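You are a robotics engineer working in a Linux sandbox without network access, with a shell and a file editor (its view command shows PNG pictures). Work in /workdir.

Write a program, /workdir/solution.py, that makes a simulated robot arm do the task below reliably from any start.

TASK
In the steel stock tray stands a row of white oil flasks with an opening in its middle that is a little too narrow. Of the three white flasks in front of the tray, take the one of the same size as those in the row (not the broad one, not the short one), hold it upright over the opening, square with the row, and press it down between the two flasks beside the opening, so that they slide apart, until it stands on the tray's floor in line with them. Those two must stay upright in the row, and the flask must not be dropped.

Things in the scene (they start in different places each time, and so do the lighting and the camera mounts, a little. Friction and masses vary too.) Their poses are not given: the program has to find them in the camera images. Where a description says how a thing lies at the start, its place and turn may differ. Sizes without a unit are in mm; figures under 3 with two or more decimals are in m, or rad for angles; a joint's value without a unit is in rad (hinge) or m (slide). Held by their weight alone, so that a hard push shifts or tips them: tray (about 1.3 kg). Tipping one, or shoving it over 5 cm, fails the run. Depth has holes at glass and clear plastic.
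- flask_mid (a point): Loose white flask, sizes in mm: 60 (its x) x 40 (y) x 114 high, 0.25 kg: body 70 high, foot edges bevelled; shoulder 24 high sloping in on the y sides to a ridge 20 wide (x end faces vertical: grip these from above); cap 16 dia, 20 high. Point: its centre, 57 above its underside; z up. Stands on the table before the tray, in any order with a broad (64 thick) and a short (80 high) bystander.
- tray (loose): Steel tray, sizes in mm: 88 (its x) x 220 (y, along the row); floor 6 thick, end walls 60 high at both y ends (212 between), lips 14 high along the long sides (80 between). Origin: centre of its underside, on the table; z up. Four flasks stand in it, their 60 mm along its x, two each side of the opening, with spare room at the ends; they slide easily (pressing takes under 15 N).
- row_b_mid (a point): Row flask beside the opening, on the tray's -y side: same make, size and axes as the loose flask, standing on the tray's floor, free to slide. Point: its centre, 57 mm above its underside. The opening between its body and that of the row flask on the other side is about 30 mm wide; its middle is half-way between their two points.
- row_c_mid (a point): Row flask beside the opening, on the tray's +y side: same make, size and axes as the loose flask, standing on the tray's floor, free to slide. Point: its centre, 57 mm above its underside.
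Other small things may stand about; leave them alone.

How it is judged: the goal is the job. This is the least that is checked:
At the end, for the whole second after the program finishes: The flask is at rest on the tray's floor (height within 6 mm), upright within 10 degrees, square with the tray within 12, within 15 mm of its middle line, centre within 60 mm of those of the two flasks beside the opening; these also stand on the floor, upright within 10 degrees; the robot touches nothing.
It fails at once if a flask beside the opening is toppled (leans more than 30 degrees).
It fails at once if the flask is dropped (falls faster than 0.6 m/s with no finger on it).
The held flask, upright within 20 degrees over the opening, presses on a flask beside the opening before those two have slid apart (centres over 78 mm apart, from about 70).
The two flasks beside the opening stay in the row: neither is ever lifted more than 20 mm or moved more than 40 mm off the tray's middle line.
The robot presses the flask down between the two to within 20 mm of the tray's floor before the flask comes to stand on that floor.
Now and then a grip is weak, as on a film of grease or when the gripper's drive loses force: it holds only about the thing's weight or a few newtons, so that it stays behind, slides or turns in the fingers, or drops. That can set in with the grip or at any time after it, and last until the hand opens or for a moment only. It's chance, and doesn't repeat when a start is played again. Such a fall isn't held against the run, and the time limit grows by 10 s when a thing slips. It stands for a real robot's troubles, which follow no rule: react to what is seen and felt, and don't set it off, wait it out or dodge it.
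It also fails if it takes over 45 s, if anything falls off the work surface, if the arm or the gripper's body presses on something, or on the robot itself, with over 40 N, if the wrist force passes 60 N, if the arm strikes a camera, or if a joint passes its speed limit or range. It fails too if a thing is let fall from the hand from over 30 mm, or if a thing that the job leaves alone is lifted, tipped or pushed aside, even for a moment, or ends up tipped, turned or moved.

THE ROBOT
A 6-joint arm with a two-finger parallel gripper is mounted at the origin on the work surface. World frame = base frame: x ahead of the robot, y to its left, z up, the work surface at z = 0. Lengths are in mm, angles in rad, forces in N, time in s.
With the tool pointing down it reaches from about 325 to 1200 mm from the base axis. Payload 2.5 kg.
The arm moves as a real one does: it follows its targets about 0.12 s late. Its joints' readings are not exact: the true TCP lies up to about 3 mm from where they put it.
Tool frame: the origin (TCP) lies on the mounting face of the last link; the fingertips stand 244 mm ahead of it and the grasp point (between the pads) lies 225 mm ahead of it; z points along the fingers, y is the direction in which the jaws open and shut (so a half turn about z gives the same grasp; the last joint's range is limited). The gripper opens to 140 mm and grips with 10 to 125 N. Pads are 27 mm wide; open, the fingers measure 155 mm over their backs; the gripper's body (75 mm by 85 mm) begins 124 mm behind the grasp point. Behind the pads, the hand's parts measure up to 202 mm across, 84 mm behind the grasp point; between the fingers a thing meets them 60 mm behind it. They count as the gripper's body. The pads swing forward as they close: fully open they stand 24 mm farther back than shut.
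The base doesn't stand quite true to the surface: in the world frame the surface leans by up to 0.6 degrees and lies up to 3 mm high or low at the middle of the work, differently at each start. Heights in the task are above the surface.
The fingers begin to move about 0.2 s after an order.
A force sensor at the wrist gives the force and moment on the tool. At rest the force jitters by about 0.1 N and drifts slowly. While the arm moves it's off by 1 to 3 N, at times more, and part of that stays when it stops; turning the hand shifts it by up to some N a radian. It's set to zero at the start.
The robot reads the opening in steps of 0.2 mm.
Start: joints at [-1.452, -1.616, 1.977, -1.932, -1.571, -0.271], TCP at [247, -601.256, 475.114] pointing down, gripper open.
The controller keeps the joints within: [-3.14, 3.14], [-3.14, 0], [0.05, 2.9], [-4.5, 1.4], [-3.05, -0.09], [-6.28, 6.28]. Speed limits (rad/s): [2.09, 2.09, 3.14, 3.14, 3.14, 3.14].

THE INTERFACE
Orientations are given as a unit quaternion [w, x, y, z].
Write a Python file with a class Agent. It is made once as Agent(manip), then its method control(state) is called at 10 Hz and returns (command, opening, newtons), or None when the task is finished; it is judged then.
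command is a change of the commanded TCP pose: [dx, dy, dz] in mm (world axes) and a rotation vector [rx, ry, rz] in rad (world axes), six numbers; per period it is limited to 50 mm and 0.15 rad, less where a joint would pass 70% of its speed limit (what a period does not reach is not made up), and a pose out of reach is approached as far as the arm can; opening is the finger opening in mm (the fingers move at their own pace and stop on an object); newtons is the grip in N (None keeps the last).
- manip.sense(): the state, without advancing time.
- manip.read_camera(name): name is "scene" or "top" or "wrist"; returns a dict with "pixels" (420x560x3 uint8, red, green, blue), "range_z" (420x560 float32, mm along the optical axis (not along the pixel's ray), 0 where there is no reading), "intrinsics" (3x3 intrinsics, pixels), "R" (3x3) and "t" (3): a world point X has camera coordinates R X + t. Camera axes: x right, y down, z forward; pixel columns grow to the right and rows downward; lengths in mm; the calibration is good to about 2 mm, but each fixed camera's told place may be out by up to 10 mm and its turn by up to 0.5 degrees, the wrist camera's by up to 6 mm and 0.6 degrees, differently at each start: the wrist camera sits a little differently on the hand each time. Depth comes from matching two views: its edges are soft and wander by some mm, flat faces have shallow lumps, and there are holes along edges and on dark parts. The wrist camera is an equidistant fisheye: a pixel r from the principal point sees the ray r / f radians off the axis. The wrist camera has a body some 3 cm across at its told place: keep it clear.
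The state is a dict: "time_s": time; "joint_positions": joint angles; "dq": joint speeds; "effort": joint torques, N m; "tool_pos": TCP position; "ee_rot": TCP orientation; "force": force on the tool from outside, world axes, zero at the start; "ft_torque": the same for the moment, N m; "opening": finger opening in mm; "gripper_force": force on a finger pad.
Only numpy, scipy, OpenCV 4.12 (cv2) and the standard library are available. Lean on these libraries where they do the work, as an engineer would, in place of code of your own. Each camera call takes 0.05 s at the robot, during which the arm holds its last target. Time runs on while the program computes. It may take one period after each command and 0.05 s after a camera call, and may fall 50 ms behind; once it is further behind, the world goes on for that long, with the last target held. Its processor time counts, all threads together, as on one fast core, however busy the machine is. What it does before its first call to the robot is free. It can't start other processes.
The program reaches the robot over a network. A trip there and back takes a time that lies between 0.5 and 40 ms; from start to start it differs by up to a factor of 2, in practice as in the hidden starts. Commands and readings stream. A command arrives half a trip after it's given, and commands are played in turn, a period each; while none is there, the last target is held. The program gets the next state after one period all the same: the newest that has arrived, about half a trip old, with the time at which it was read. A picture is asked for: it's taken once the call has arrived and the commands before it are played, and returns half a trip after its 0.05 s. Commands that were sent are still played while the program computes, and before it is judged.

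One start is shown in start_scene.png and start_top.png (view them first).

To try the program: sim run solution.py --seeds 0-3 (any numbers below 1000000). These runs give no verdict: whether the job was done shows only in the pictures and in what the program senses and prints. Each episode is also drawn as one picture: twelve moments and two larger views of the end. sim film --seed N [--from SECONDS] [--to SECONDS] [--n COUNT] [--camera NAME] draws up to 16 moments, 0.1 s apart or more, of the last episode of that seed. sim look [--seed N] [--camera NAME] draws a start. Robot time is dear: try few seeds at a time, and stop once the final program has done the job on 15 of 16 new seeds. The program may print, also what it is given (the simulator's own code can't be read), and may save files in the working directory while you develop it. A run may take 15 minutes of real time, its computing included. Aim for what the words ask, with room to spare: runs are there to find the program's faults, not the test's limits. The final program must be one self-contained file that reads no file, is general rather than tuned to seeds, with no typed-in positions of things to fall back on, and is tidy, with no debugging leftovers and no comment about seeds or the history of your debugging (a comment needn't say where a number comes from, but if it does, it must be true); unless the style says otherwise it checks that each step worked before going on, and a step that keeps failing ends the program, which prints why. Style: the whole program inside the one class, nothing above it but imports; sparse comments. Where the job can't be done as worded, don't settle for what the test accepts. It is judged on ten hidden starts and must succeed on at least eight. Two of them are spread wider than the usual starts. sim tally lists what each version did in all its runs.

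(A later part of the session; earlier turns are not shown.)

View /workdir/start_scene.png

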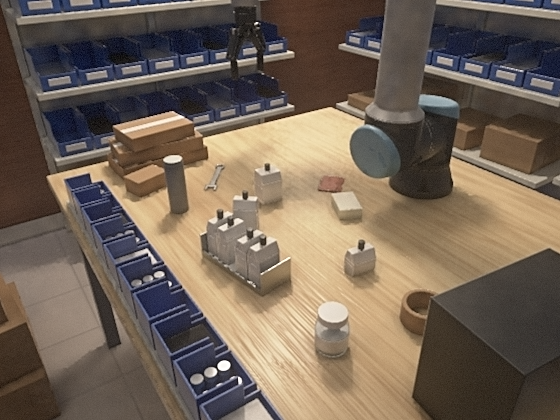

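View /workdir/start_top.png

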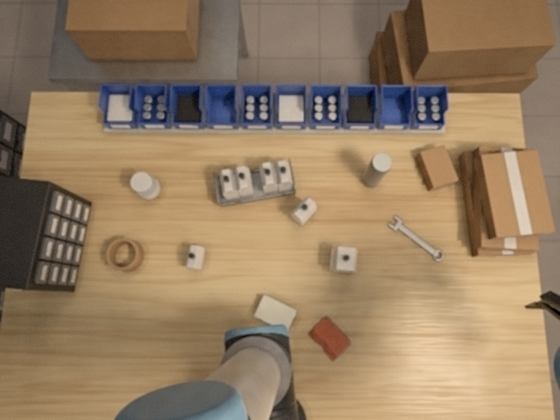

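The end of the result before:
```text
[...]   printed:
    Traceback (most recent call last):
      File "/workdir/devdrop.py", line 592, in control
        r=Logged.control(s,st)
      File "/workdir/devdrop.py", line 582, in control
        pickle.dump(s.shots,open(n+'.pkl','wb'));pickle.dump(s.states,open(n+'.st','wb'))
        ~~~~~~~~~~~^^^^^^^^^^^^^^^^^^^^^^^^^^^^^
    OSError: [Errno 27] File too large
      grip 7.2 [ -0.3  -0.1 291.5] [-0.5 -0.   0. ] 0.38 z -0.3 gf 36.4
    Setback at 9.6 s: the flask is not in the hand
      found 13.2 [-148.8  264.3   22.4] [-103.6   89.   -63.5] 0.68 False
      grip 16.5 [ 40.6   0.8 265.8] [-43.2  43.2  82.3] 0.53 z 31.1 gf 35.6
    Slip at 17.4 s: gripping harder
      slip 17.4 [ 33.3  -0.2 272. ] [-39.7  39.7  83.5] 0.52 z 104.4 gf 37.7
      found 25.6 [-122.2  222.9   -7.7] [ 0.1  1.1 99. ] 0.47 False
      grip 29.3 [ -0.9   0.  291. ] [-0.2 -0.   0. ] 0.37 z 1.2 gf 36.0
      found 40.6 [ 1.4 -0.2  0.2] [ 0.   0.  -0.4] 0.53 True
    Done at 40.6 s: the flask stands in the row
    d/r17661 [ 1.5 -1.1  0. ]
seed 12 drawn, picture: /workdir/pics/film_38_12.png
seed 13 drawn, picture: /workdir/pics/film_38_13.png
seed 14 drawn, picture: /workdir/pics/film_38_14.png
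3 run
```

```bash
cd /workdir; rm -f d/*.st; sim film --seed 13 --from 14 --to 26 --n 12; sed -n 1,235p solution.py; awk 'length>110' solution.py
```

```bash
cd /workdir; sim run solution.py --seeds 100-107
```

```text
picture: /workdir/pics/part_0_13.png
from itertools import combinations, product
from types import SimpleNamespace

import cv2
import numpy as np
from scipy.optimize import least_squares
from scipy.spatial import cKDTree
from scipy.spatial.distance import cdist
from scipy.spatial.transform import Rotation as Rot


class Agent:
    """Presses the matching loose flask into the opening of the row in the tray.

    Lengths are in mm. A flask's pose is its foot (the middle of its underside) and rot.
    The steps are generators that yield one command per period.
    """

    LENGTH, THICK, BROAD, BODY, RIDGE, HEIGHT, CAP_R = 60.0, 40.0, 64.0, 70.0, 94.0, 114.0, 8.0
    OPEN_ROW, FULL_ROW = (41, 70, 41), (41, 41, 41, 41)
    PAD_HALF, GRASP_HEIGHT, FINGER_ROOM = 13.5, 66.0, 18.0
    GRIP, FIRM_GRIP = 35.0, 100.0
    LOOK_HEIGHT, SEARCH_HEIGHT, NEAREST_REACH = 430.0, 480.0, 340.0
    UP = np.array([0.0, 0.0, 1.0])
    GRASP_POINT = np.array([0.0, 0.0, 225.0])
    # The hand in the frame of a flask gripped from above by its end faces.
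    HAND = Rot.from_matrix([[0, -1, 0], [-1, 0, 0], [0, 0, -1]])
    # Fingers, links, body, camera and wrist as spheres (x, y, z, radius) in the tool frame.
    HULL = np.array([[0, 42, 228, 14], [0, -42, 228, 14], [0, 42, 195, 14], [0, -42, 195, 14],
                     [0, 50, 150, 26], [0, -50, 150, 26], [0, 0, 160, 25], [0, 0, 105, 55],
                     [0, 0, 30, 55], [75, -9, 20, 28], [0, 0, -50, 65], [0, 0, -120, 110]])

    class Setback(Exception):
        """A step went wrong in a way that a fresh grasp may mend."""

    def __init__(self, manip):
        self.manip = manip
        self.rays = {}
        self.mount = None
        self.camera_shift = np.zeros(3)
        self.opening, self.grip = 140.0, self.GRIP
        self.steps = self.job()

    def control(self, state):
        self.state = state
        self.tcp = np.array(state["tool_pos"], float)
        self.rot = Rot.from_quat(np.roll(state["ee_rot"], -1))
        try:
            return next(self.steps, None)
        except RuntimeError as why:
            print(f"Gave up at {state['time_s']:.1f} s: {why}")
            return None

    # ---- The job ----

    def job(self):
        self.aim, self.aim_rot = self.tcp, self.rot
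        self.calibrate_wrist()
        flask = yield from self.survey()
        for _ in range(6):
            upset = False
            try:
                if self.lean(flask) > 35:
                    yield from self.stand_up(flask)
                else:
                    yield from self.insert(flask)
            except self.Setback as why:
                print(f"Setback at {self.state['time_s']:.1f} s: {why}")
                upset = True
            yield from self.let_go()
            flask, in_row = yield from self.find_again()
            if self.over_opening(flask):
                if in_row and abs(flask.foot[2] - self.slot[2]) < 3:
                    print(f"Done at {self.state['time_s']:.1f} s: the flask stands in the row")
                    return
            elif upset and not in_row and np.linalg.norm((self.last_seen - self.slot)[:2]) < 170:
                yield from self.measure_opening(self.slot)
        raise RuntimeError("the flask is still not in the row after six grasps")

    def survey(self):
        """Finds the opening and the flask: roughly from the top camera, then from close by."""
        for _ in range(3):
            top = self.picture("top")
            caps = self.caps(top)
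            row = self.find_row(caps, self.OPEN_ROW)
            if row is not None:
                middle = caps[row[1:3]].mean(0) - self.UP * self.HEIGHT
                loose = self.matching_flasks(top, caps, set(range(len(caps))) - set(row))
                if loose:
                    break
        else:
            raise RuntimeError("the top camera does not show the row and a matching flask")

        self.opening = self.LENGTH + self.FINGER_ROOM
        self.row_rot = self.row_rotation(caps[row])
        yield from self.measure_opening(middle)
        shift = self.slot - middle
        for guess in loose[:3]:
            spot = guess.foot + shift
            view = yield from self.look_at(spot, self.hand_for(guess.rot, self.row_rot * self.HAND))
            caps = self.caps(view)
            near = np.flatnonzero(np.linalg.norm((caps - spot)[:, :2], axis=1) < 30)
            for flask in self.matching_flasks(view, caps, near):
                self.table = flask.foot[2]
                self.map_obstacles(top, shift, flask)
                return flask
        raise RuntimeError("no loose flask matches those in the row")

    def measure_opening(self, guess):
        for extra in (0, 25, 50):
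            view = yield from self.look_at(guess, self.row_rot * self.HAND, self.LOOK_HEIGHT + extra)
            caps = self.caps(view)
            row = self.find_row(caps, self.OPEN_ROW)
            fits = [] if row is None else [self.standing_flask(view, caps, i) for i in row]
            if fits and max(flask.error for flask in fits) < 3:
                feet = np.array([flask.foot for flask in fits])
                self.slot, self.row_rot = feet[1:3].mean(0), self.row_rotation(feet)
                return
        raise RuntimeError("the wrist camera does not show the opening")

    def insert(self, flask):
        hand = self.hand_for(flask.rot, self.row_rot * self.HAND)
        flask.rot = hand * self.HAND.inv()
        point = flask.foot + flask.rot.apply(self.UP * self.GRASP_HEIGHT)
        yield from self.grasp(flask, point, hand, self.LENGTH)
        if not self.over_opening(flask):
            # Coming in from the front keeps a sagging flask clear of the row.
            front = self.slot - self.row_rot.apply([85, 0, 0])
            level = self.clear_level(flask.foot, front, self.slot)
            for height in (flask.foot[2] + 15, level):
                if not (yield from self.carry(np.r_[flask.foot[:2], height], flask.rot, strict=True)):
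                    yield from self.lower(flask.foot)
                    raise self.Setback("the flask slid in the fingers on lifting")
            yield from self.carry(np.r_[front[:2], level], self.row_rot)
            yield from self.carry(self.slot + self.UP * (self.HEIGHT + 12), self.row_rot)
        yield from self.lower(self.slot)

    def stand_up(self, flask):
        """Grips a lying flask at a slant and sets it on its foot where there is room."""
        axes = flask.rot.as_matrix().T
        jaw = np.argmin(abs(axes[:2, 2]))
        point = flask.foot + axes[2] * 58 + self.UP * 10
        upright = Rot.align_vectors([self.UP], [axes[2]])[0]
        offsets = np.array(list(product(range(-160, 161, 40), repeat=2)))
        spots = np.c_[point[:2] + offsets, np.full(len(offsets), self.table)]
        room = np.minimum(self.obstacles.query(spots + self.UP * 15)[0] - 60, 25)
        plans = []
        for slant, side in product(np.radians([10, 25, 35, 45]), (1, -1)):
            z = -np.cos(slant) * np.cross(axes[jaw], np.cross(self.UP, axes[jaw])) - np.sin(slant) * axes[2]
            hand = Rot.align_vectors([z, side * axes[jaw]], [[0, 0, 1], [0, 1, 0]])[0]
            before = self.clearance(point[None], hand)[0]
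            for yaw in np.radians(np.arange(-180, 180, 30)):
                turn = Rot.from_rotvec(self.UP * yaw) * upright
                after = self.clearance(spots + turn.apply(point - flask.foot), turn * hand)
                effort = turn.magnitude() + (hand * self.rot.inv()).magnitude()
                score = before + np.minimum(after, room) + 3 * min(before, 0)
                score -= 3 * effort + np.hypot(*offsets.T) / 40
                best = score.argmax()
                plans.append((score[best], min(before, after[best]), hand, turn, spots[best]))
        _, least, hand, turn, spot = max(plans, key=lambda plan: plan[0])
        if least < -5:
            raise RuntimeError("the fallen flask lies where the hand cannot get at it")

        yield from self.grasp(flask, point, hand, (self.LENGTH, self.THICK)[jaw])
        level = self.clear_level(point, spot)
        yield from self.carry(np.r_[flask.foot[:2], level + 40], flask.rot)
        yield from self.carry(np.r_[spot[:2], level], turn * flask.rot)
        yield from self.carry(spot + self.UP * 25, turn * flask.rot)
        yield from self.lower(spot)

    def find_again(self):
        """Looks for the flask around where it was last seen; also tells if the row is full."""
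        hand = self.row_rot * self.HAND
        for offset in ([0, 0, 0], [-110, 0, 0], [0, 150, 0], [110, 0, 0], [0, -150, 0]):
            view = yield from self.look_at(self.last_seen + offset, hand, self.SEARCH_HEIGHT)
            caps = self.caps(view)
            row = self.find_row(caps, self.FULL_ROW)
            if row is not None:
                flask = self.standing_flask(view, caps, row[2])
                if flask.error < 3:
                    self.slot = caps[row[[1, 3]]].mean(0) - self.UP * self.HEIGHT
                    return flask, True
            elif flask := self.stray_flask(view):
                self.last_seen = flask.foot + flask.rot.apply(self.UP * self.HEIGHT / 2)
                if np.linalg.norm((self.last_seen - view.eye)[:2]) > 70:
                    view = yield from self.look_at(self.last_seen, hand, self.SEARCH_HEIGHT)
                    flask = self.stray_flask(view) or flask
                return flask, False
        raise RuntimeError("the flask is nowhere to be seen")

    def over_opening(self, flask):
        across, along, _ = self.row_rot.inv().apply(flask.foot - self.slot)
        square = abs((self.row_rot.inv() * flask.rot).as_matrix()[0, 0]) > np.cos(np.radians(10))
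        return abs(across) < 10 and abs(along) < 12 and square and self.lean(flask) < 20

    @staticmethod
    def lean(flask):
        return np.degrees(np.arccos(np.clip(flask.rot.as_matrix()[2, 2], -1, 1)))

    # ---- Handling the flask ----

    def grasp(self, flask, point, hand, width):
        self.width, self.opening, self.grip = width, width + self.FINGER_ROOM, self.GRIP
        self.last_seen = point
        tcp = point - hand.apply(self.GRASP_POINT)
        top = max(point[2] + 85, self.clear_level(self.tcp, point) + 20)
        yield from self.move(tcp + self.UP * (top - point[2]), hand)
        rest = self.state["force"]
        if not (yield from self.move(tcp, hand, 130, lambda: np.linalg.norm(self.state["force"] - rest) > 12)):
            raise self.Setback("the fingers met something on the way down")
        self.held = SimpleNamespace(foot=self.rot.inv().apply(flask.foot - self.tcp),
                                    rot=self.rot.inv() * flask.rot)
        yield from self.set_fingers(0.0)
        self.track(settling=True)
        if self.state["gripper_force"] < self.grip / 2:
            raise self.Setback("the grip is weak")

    def grip_changed(self):
        return (abs(self.state["gripper_force"] - self.pad_force) > 0.1 * self.pad_force + 0.5
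                or abs(self.state["opening"] - self.width) > 5)

    def track(self, settling=False):
        """Updates the flask's pose in the hand; tells if it has slipped, and grips harder if so."""
        flask = self.held_flask() if abs(self.state["opening"] - self.width) < 5 else None
        self.last_seen = self.tcp + self.rot.apply(self.GRASP_POINT)
        if flask is None:
            raise self.Setback("the flask is not in the hand")
        self.held, self.pad_force = flask, self.state["gripper_force"]
        slipped = not settling and (np.linalg.norm(flask.foot - self.gripped.foot) > 3
                                    or (flask.rot * self.gripped.rot.inv()).magnitude() > 0.06)
        if settling or slipped:
            self.gripped = flask
        if slipped and self.grip < self.FIRM_GRIP:
            print(f"Slip at {self.state['time_s']:.1f} s: gripping harder")
            self.grip = self.FIRM_GRIP
        if not (yield from self.move(tcp, hand, 130, lambda: np.linalg.norm(self.state["force"] - rest) > 12)):
            if i >= 3 and all(abs(self.state[key] - before[key]) < 0.8 for key in ("opening", "gripper_force")):
```

```text
seed 100: ran (19.21 s, 0.17 s of it while the program computed)
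  peaks (forces smoothed over 0.04 s; joint_speed as a share of its limit): {'wrist_N': 8.49, 'joint_speed': 0.38}
  printed:
    Done at 17.9 s: the flask stands in the row
seed 101: ran (18.5 s, 0.06 s of it while the program computed)
  peaks (forces smoothed over 0.04 s; joint_speed as a share of its limit): {'wrist_N': 12.24, 'joint_speed': 0.38}
  printed:
    Done at 17.1 s: the flask stands in the row
seed 102: ran (20.22 s)
  peaks (forces smoothed over 0.04 s; joint_speed as a share of its limit): {'wrist_N': 4.61, 'joint_speed': 0.47}
  printed:
    Done at 18.9 s: the flask stands in the row
seed 103: ran (19.12 s, 0.09 s of it while the program computed)
  peaks (forces smoothed over 0.04 s; joint_speed as a share of its limit): {'wrist_N': 9.05, 'joint_speed': 0.57}
  printed:
    Done at 17.8 s: the flask stands in the row
seed 104: ran (18.92 s)
  peaks (forces smoothed over 0.04 s; joint_speed as a share of its limit): {'wrist_N': 11.61, 'joint_speed': 0.42}
  printed:
    Done at 17.6 s: the flask stands in the row
seed 105: ran (18.97 s, 0.14 s of it while the program computed)
  peaks (forces smoothed over 0.04 s; joint_speed as a share of its limit): {'wrist_N': 12.99, 'joint_speed': 0.43}
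  printed:
    Done at 17.6 s: the flask stands in the row
seed 106: ran (19.24 s, 0.12 s of it while the program computed)
  peaks (forces smoothed over 0.04 s; joint_speed as a share of its limit): {'wrist_N': 10.59, 'joint_speed': 0.5}
  printed:
    Done at 17.9 s: the flask stands in the row
seed 107: ran (17.84 s)
  peaks (forces smoothed over 0.04 s; joint_speed as a share of its limit): {'wrist_N': 14.42, 'joint_speed': 0.41}
  printed:
    Done at 16.5 s: the flask stands in the row
seed 100 drawn, picture: /workdir/pics/film_46_100.png
seed 101 drawn, picture: /workdir/pics/film_46_101.png
seed 102 drawn, picture: /workdir/pics/film_46_102.png
seed 103 drawn, picture: /workdir/pics/film_46_103.png
seed 104 drawn, picture: /workdir/pics/film_46_104.png
seed 105 drawn, picture: /workdir/pics/film_46_105.png
seed 106 drawn, picture: /workdir/pics/film_46_106.png
seed 107 drawn, picture: /workdir/pics/film_46_107.png
8 run
```

```bash
cd /workdir; sim run solution.py --seeds 108-115 | grep -v drawn; python3 - <<'E'
import cv2,glob,numpy as np
for n,r in (('a',range(100,108)),('b',range(108,116))):
    T=[]
    for s in r:
        im=cv2.imread(sorted(glob.glob(f'pics/film_*_{s}.png'))[-1])
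        t=np.hstack([im[675:,:600],np.vstack([im[:225,:300],im[450:675,900:]])]);cv2.putText(t,str(s),(10,50),0,1,(0,0,255),2);T.append(t)
    cv2.imwrite(n+'.png',np.vstack([np.hstack(T[i:i+2]) for i in range(0,8,2)]))
E
```

View /workdir/pics/part_0_13.png

View /workdir/a.png

View /workdir/b.png

```text
seed 108: ran (18.92 s, 0.18 s of it while the program computed)
  peaks (forces smoothed over 0.04 s; joint_speed as a share of its limit): {'wrist_N': 13.85, 'joint_speed': 0.41}
  printed:
    Done at 17.6 s: the flask stands in the row
seed 109: ran (20.41 s, 0.11 s of it while the program computed)
  peaks (forces smoothed over 0.04 s; joint_speed as a share of its limit): {'wrist_N': 14.89, 'joint_speed': 0.51}
  printed:
    Done at 19.1 s: the flask stands in the row
seed 110: ran (20.15 s, 0.13 s of it while the program computed)
  peaks (forces smoothed over 0.04 s; joint_speed as a share of its limit): {'wrist_N': 18.93, 'joint_speed': 0.41}
  printed:
    Done at 18.8 s: the flask stands in the row
seed 111: ran (19.33 s, 0.21 s of it while the program computed)
  peaks (forces smoothed over 0.04 s; joint_speed as a share of its limit): {'wrist_N': 10.74, 'joint_speed': 0.6}
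  printed:
    Done at 18.0 s: the flask stands in the row
seed 112: ran (20.38 s, 0.06 s of it while the program computed)
  peaks (forces smoothed over 0.04 s; joint_speed as a share of its limit): {'wrist_N': 4.75, 'joint_speed': 0.43}
  printed:
    Done at 19.0 s: the flask stands in the row
seed 113: ran (18.95 s)
  peaks (forces smoothed over 0.04 s; joint_speed as a share of its limit): {'wrist_N': 15.9, 'joint_speed': 0.55}
  printed:
    Done at 17.6 s: the flask stands in the row
seed 114: ran (17.77 s, 0.12 s of it while the program computed)
  peaks (forces smoothed over 0.04 s; joint_speed as a share of its limit): {'wrist_N': 13.21, 'joint_speed': 0.37}
  printed:
    Done at 16.4 s: the flask stands in the row
seed 115: ran (19.69 s, 0.25 s of it while the program computed)
  peaks (forces smoothed over 0.04 s; joint_speed as a share of its limit): {'wrist_N': 14.2, 'joint_speed': 0.41}
  printed:
    Done at 18.3 s: the flask stands in the row
8 run
```

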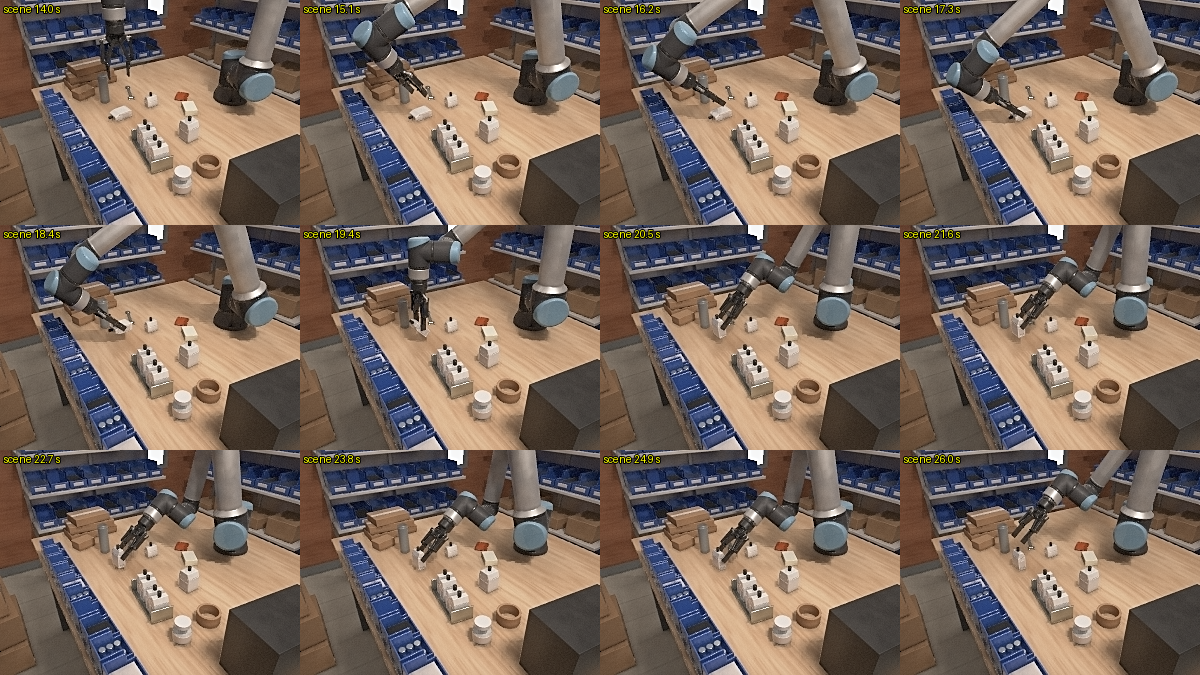

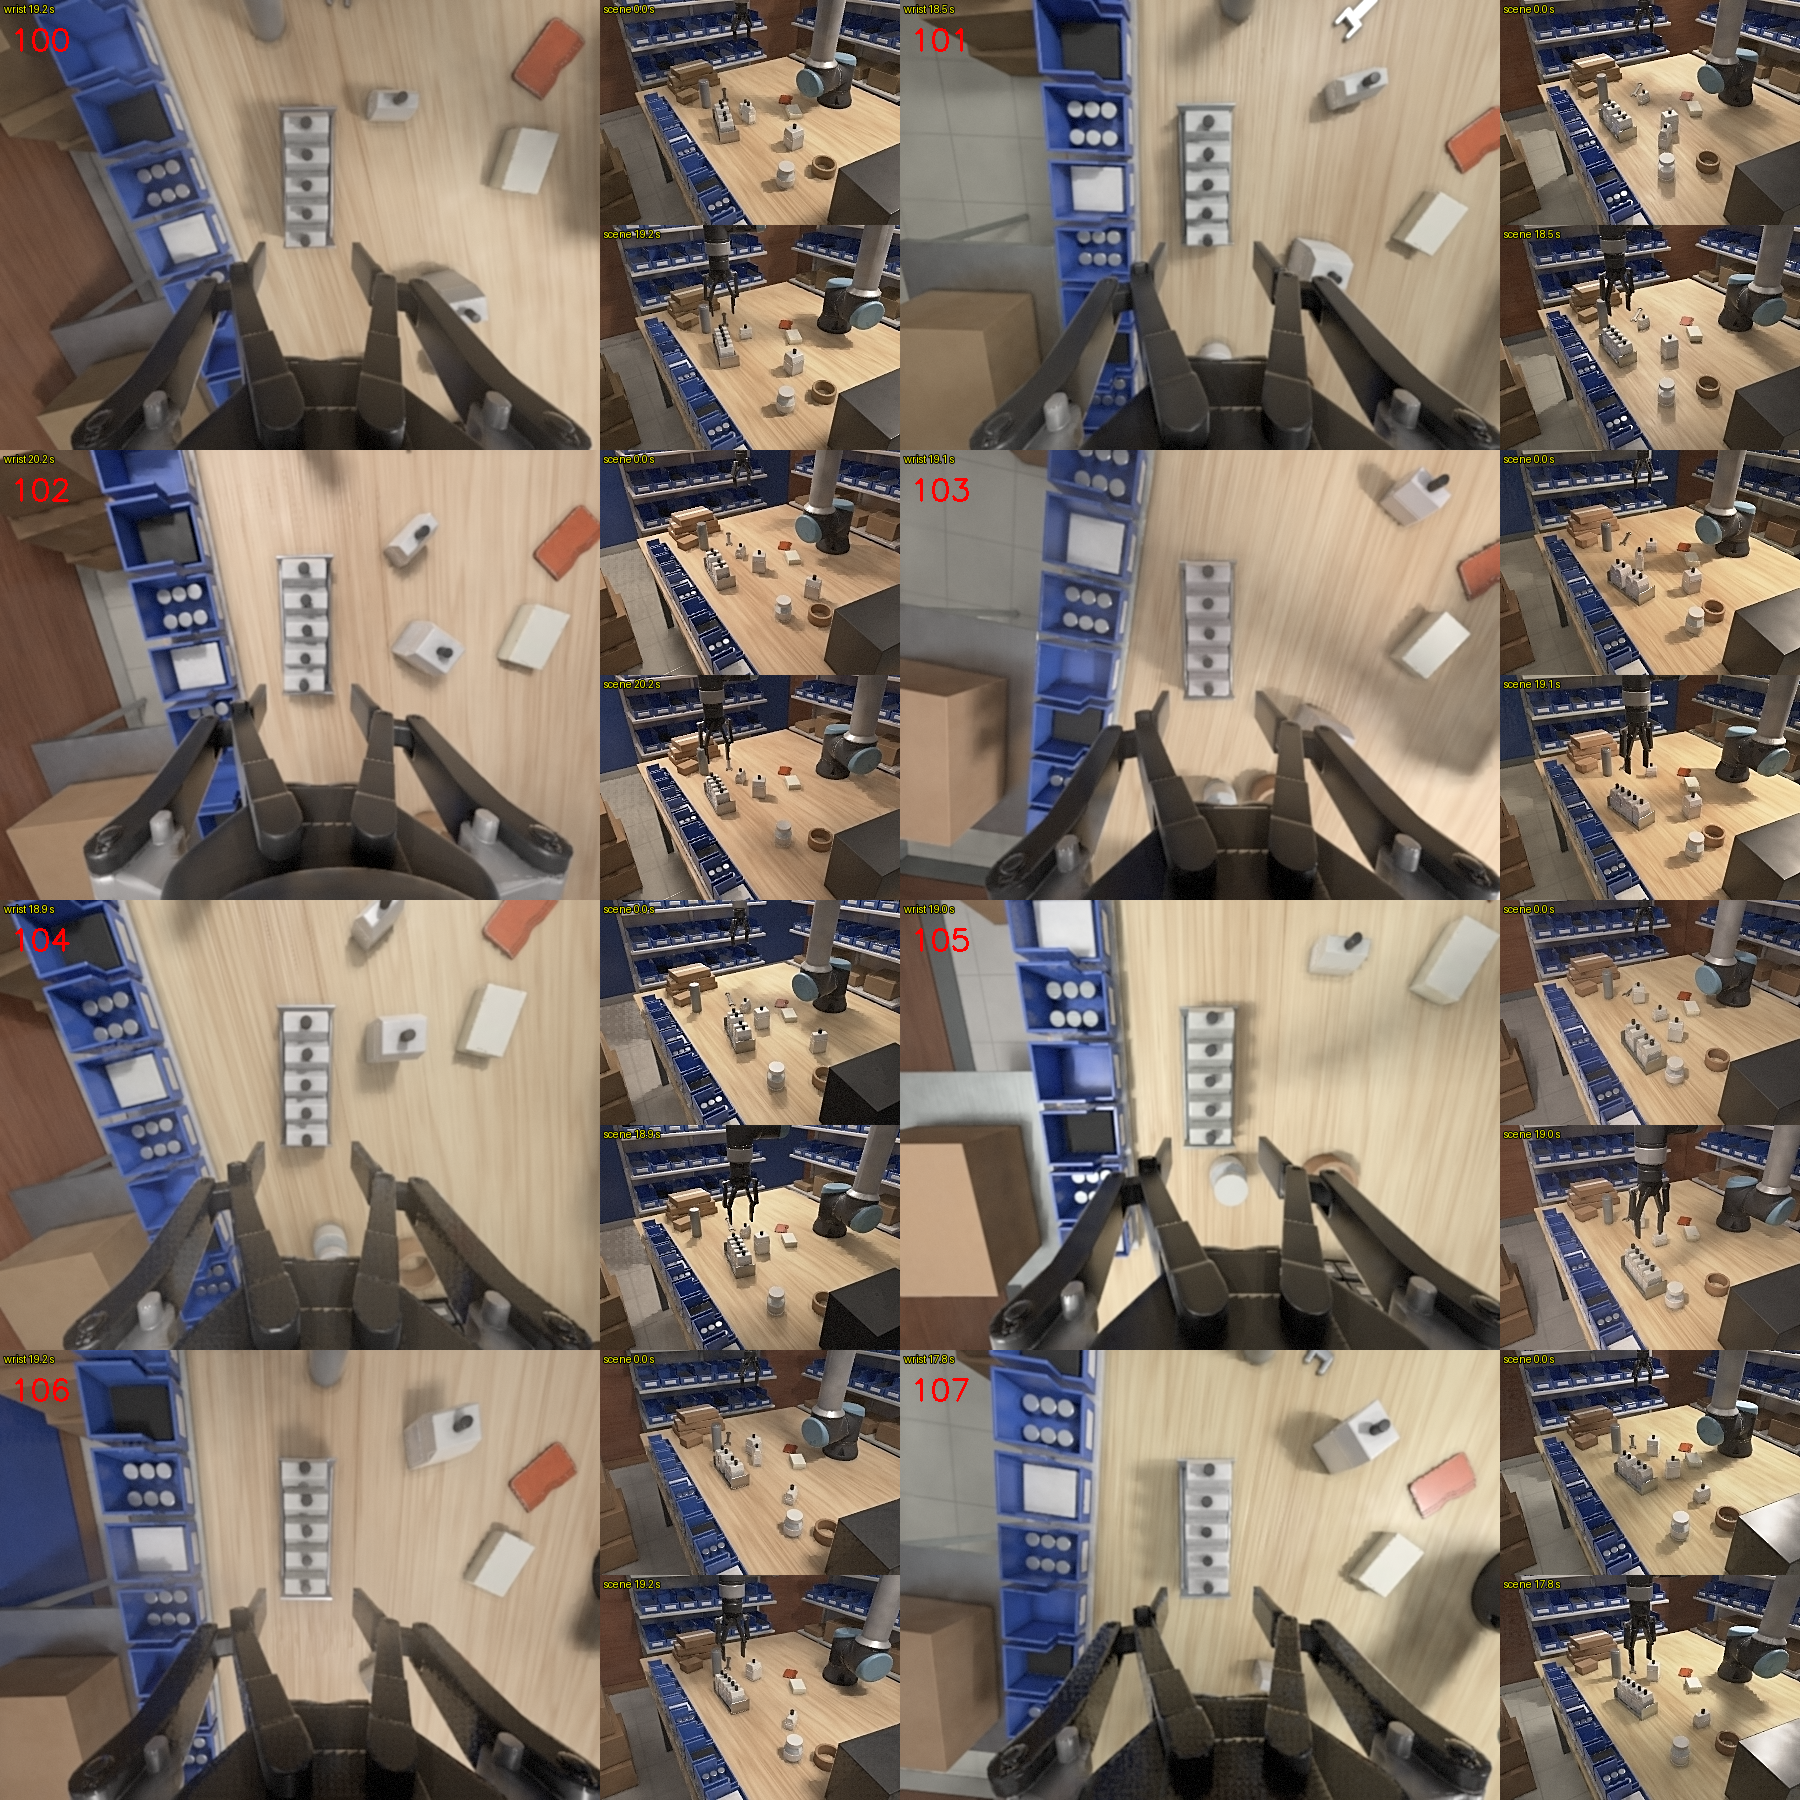

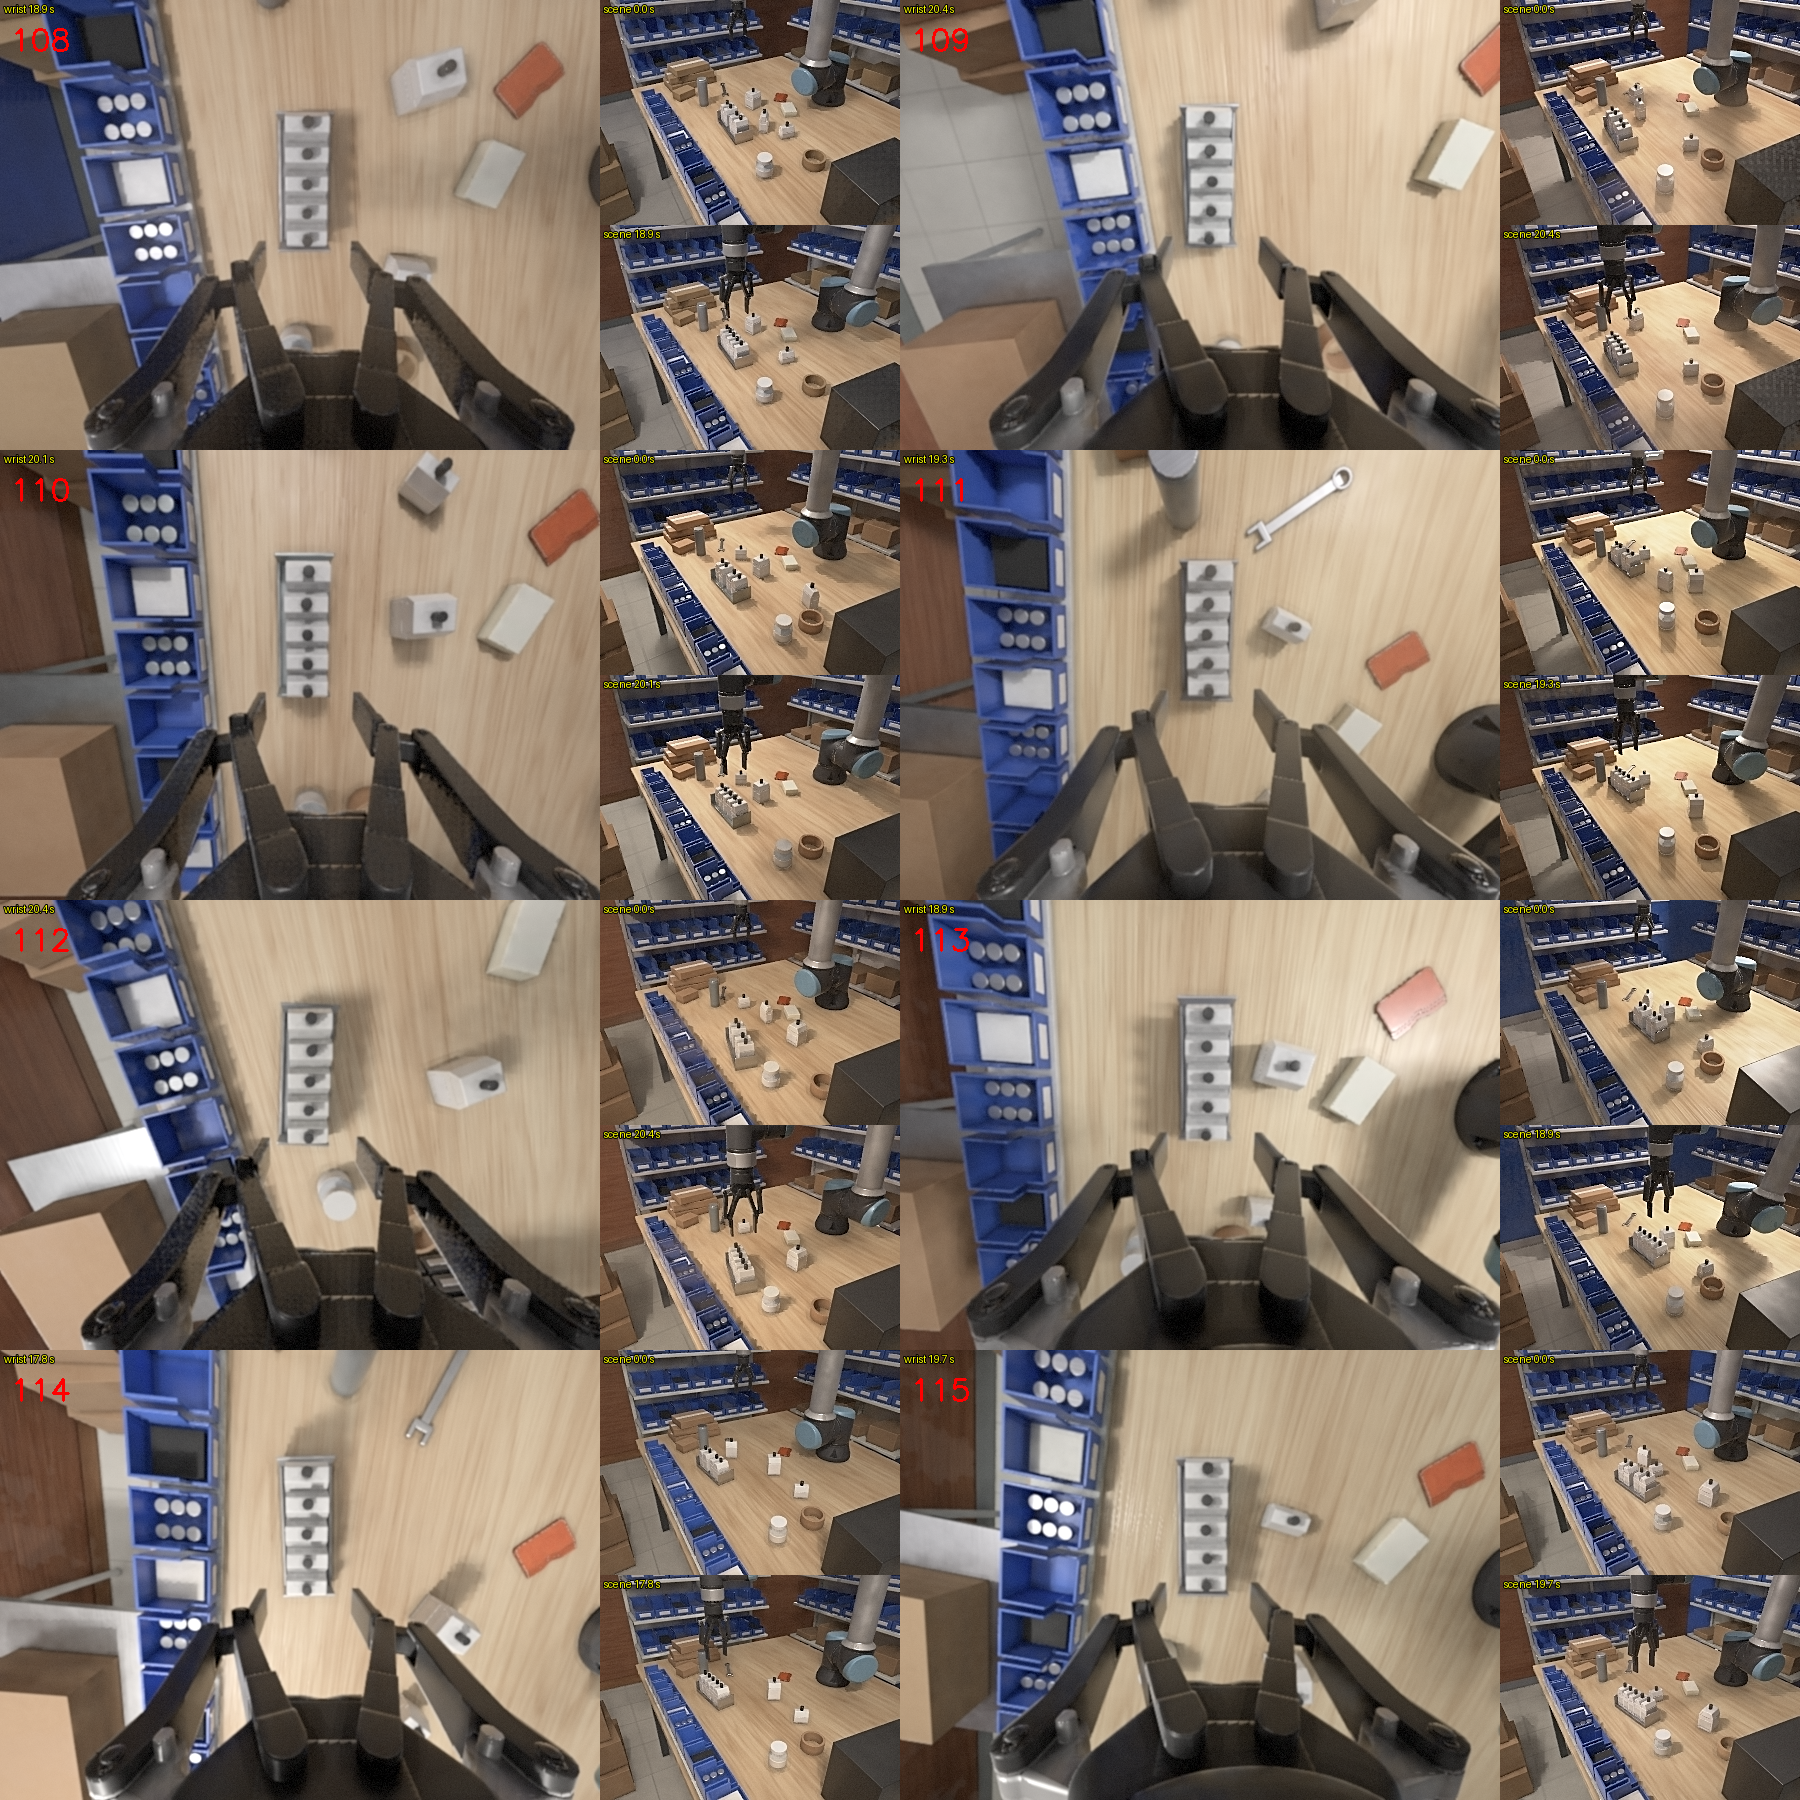

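```bash
cd /workdir; sim tally solution.py; rm -rf d dev*.py *.txt t.py t2.py t3.py v.py o.py f.py see.py probe.py snap.py a.png b.png m.png __pycache__; ls; grep -n "seed\|open(\|pickle" solution.py; wc -l solution.py
```

```text
version 1, probe.py: 2 runs, on seeds 1-2; peak wrist force 1 N, highest fall 0 mm, largest shift of a thing to be left alone 0 mm
version 2, dev.py: 2 runs, on seeds 0-1; peak wrist force 34 N, highest fall 0 mm, largest shift of a thing to be left alone 5 mm
version 3, dev.py: 4 runs, on seeds 2-5; peak wrist force 14 N, highest fall 0 mm, largest shift of a thing to be left alone 5 mm
version 4, devdrop.py: 3 runs, on seeds 6-8; peak wrist force 12 N, highest fall 129 mm, largest shift of a thing to be left alone 5 mm
version 5, snap.py: 20 runs, on seeds 20-39; peak wrist force 0 N, highest fall 0 mm, largest shift of a thing to be left alone 0 mm
version 6, dev_lift.py: 1 runs, on seeds 9; peak wrist force 9 N, highest fall 0 mm, largest shift of a thing to be left alone 5 mm
version 7, dev_press.py: 1 runs, on seeds 10; peak wrist force 6 N, highest fall 0 mm, largest shift of a thing to be left alone 6 mm
version 8, dev_carry.py: 1 runs, on seeds 11; peak wrist force 5 N, highest fall 96 mm, largest shift of a thing to be left alone 33 mm
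version 9, devdrop.py: 1 runs, on seeds 7; peak wrist force 5 N, highest fall 116 mm, largest shift of a thing to be left alone 5 mm
version 10, devdrop.py: 3 runs, on seeds 12-14; peak wrist force 16 N, highest fall 127 mm, largest shift of a thing to be left alone 5 mm
version 11, solution.py as it stands: 16 runs, on seeds 100-115; peak wrist force 19 N, highest fall 0 mm, largest shift of a thing to be left alone 6 mm
pics
solution.py
start_scene.png
start_top.png
555 solution.py
```

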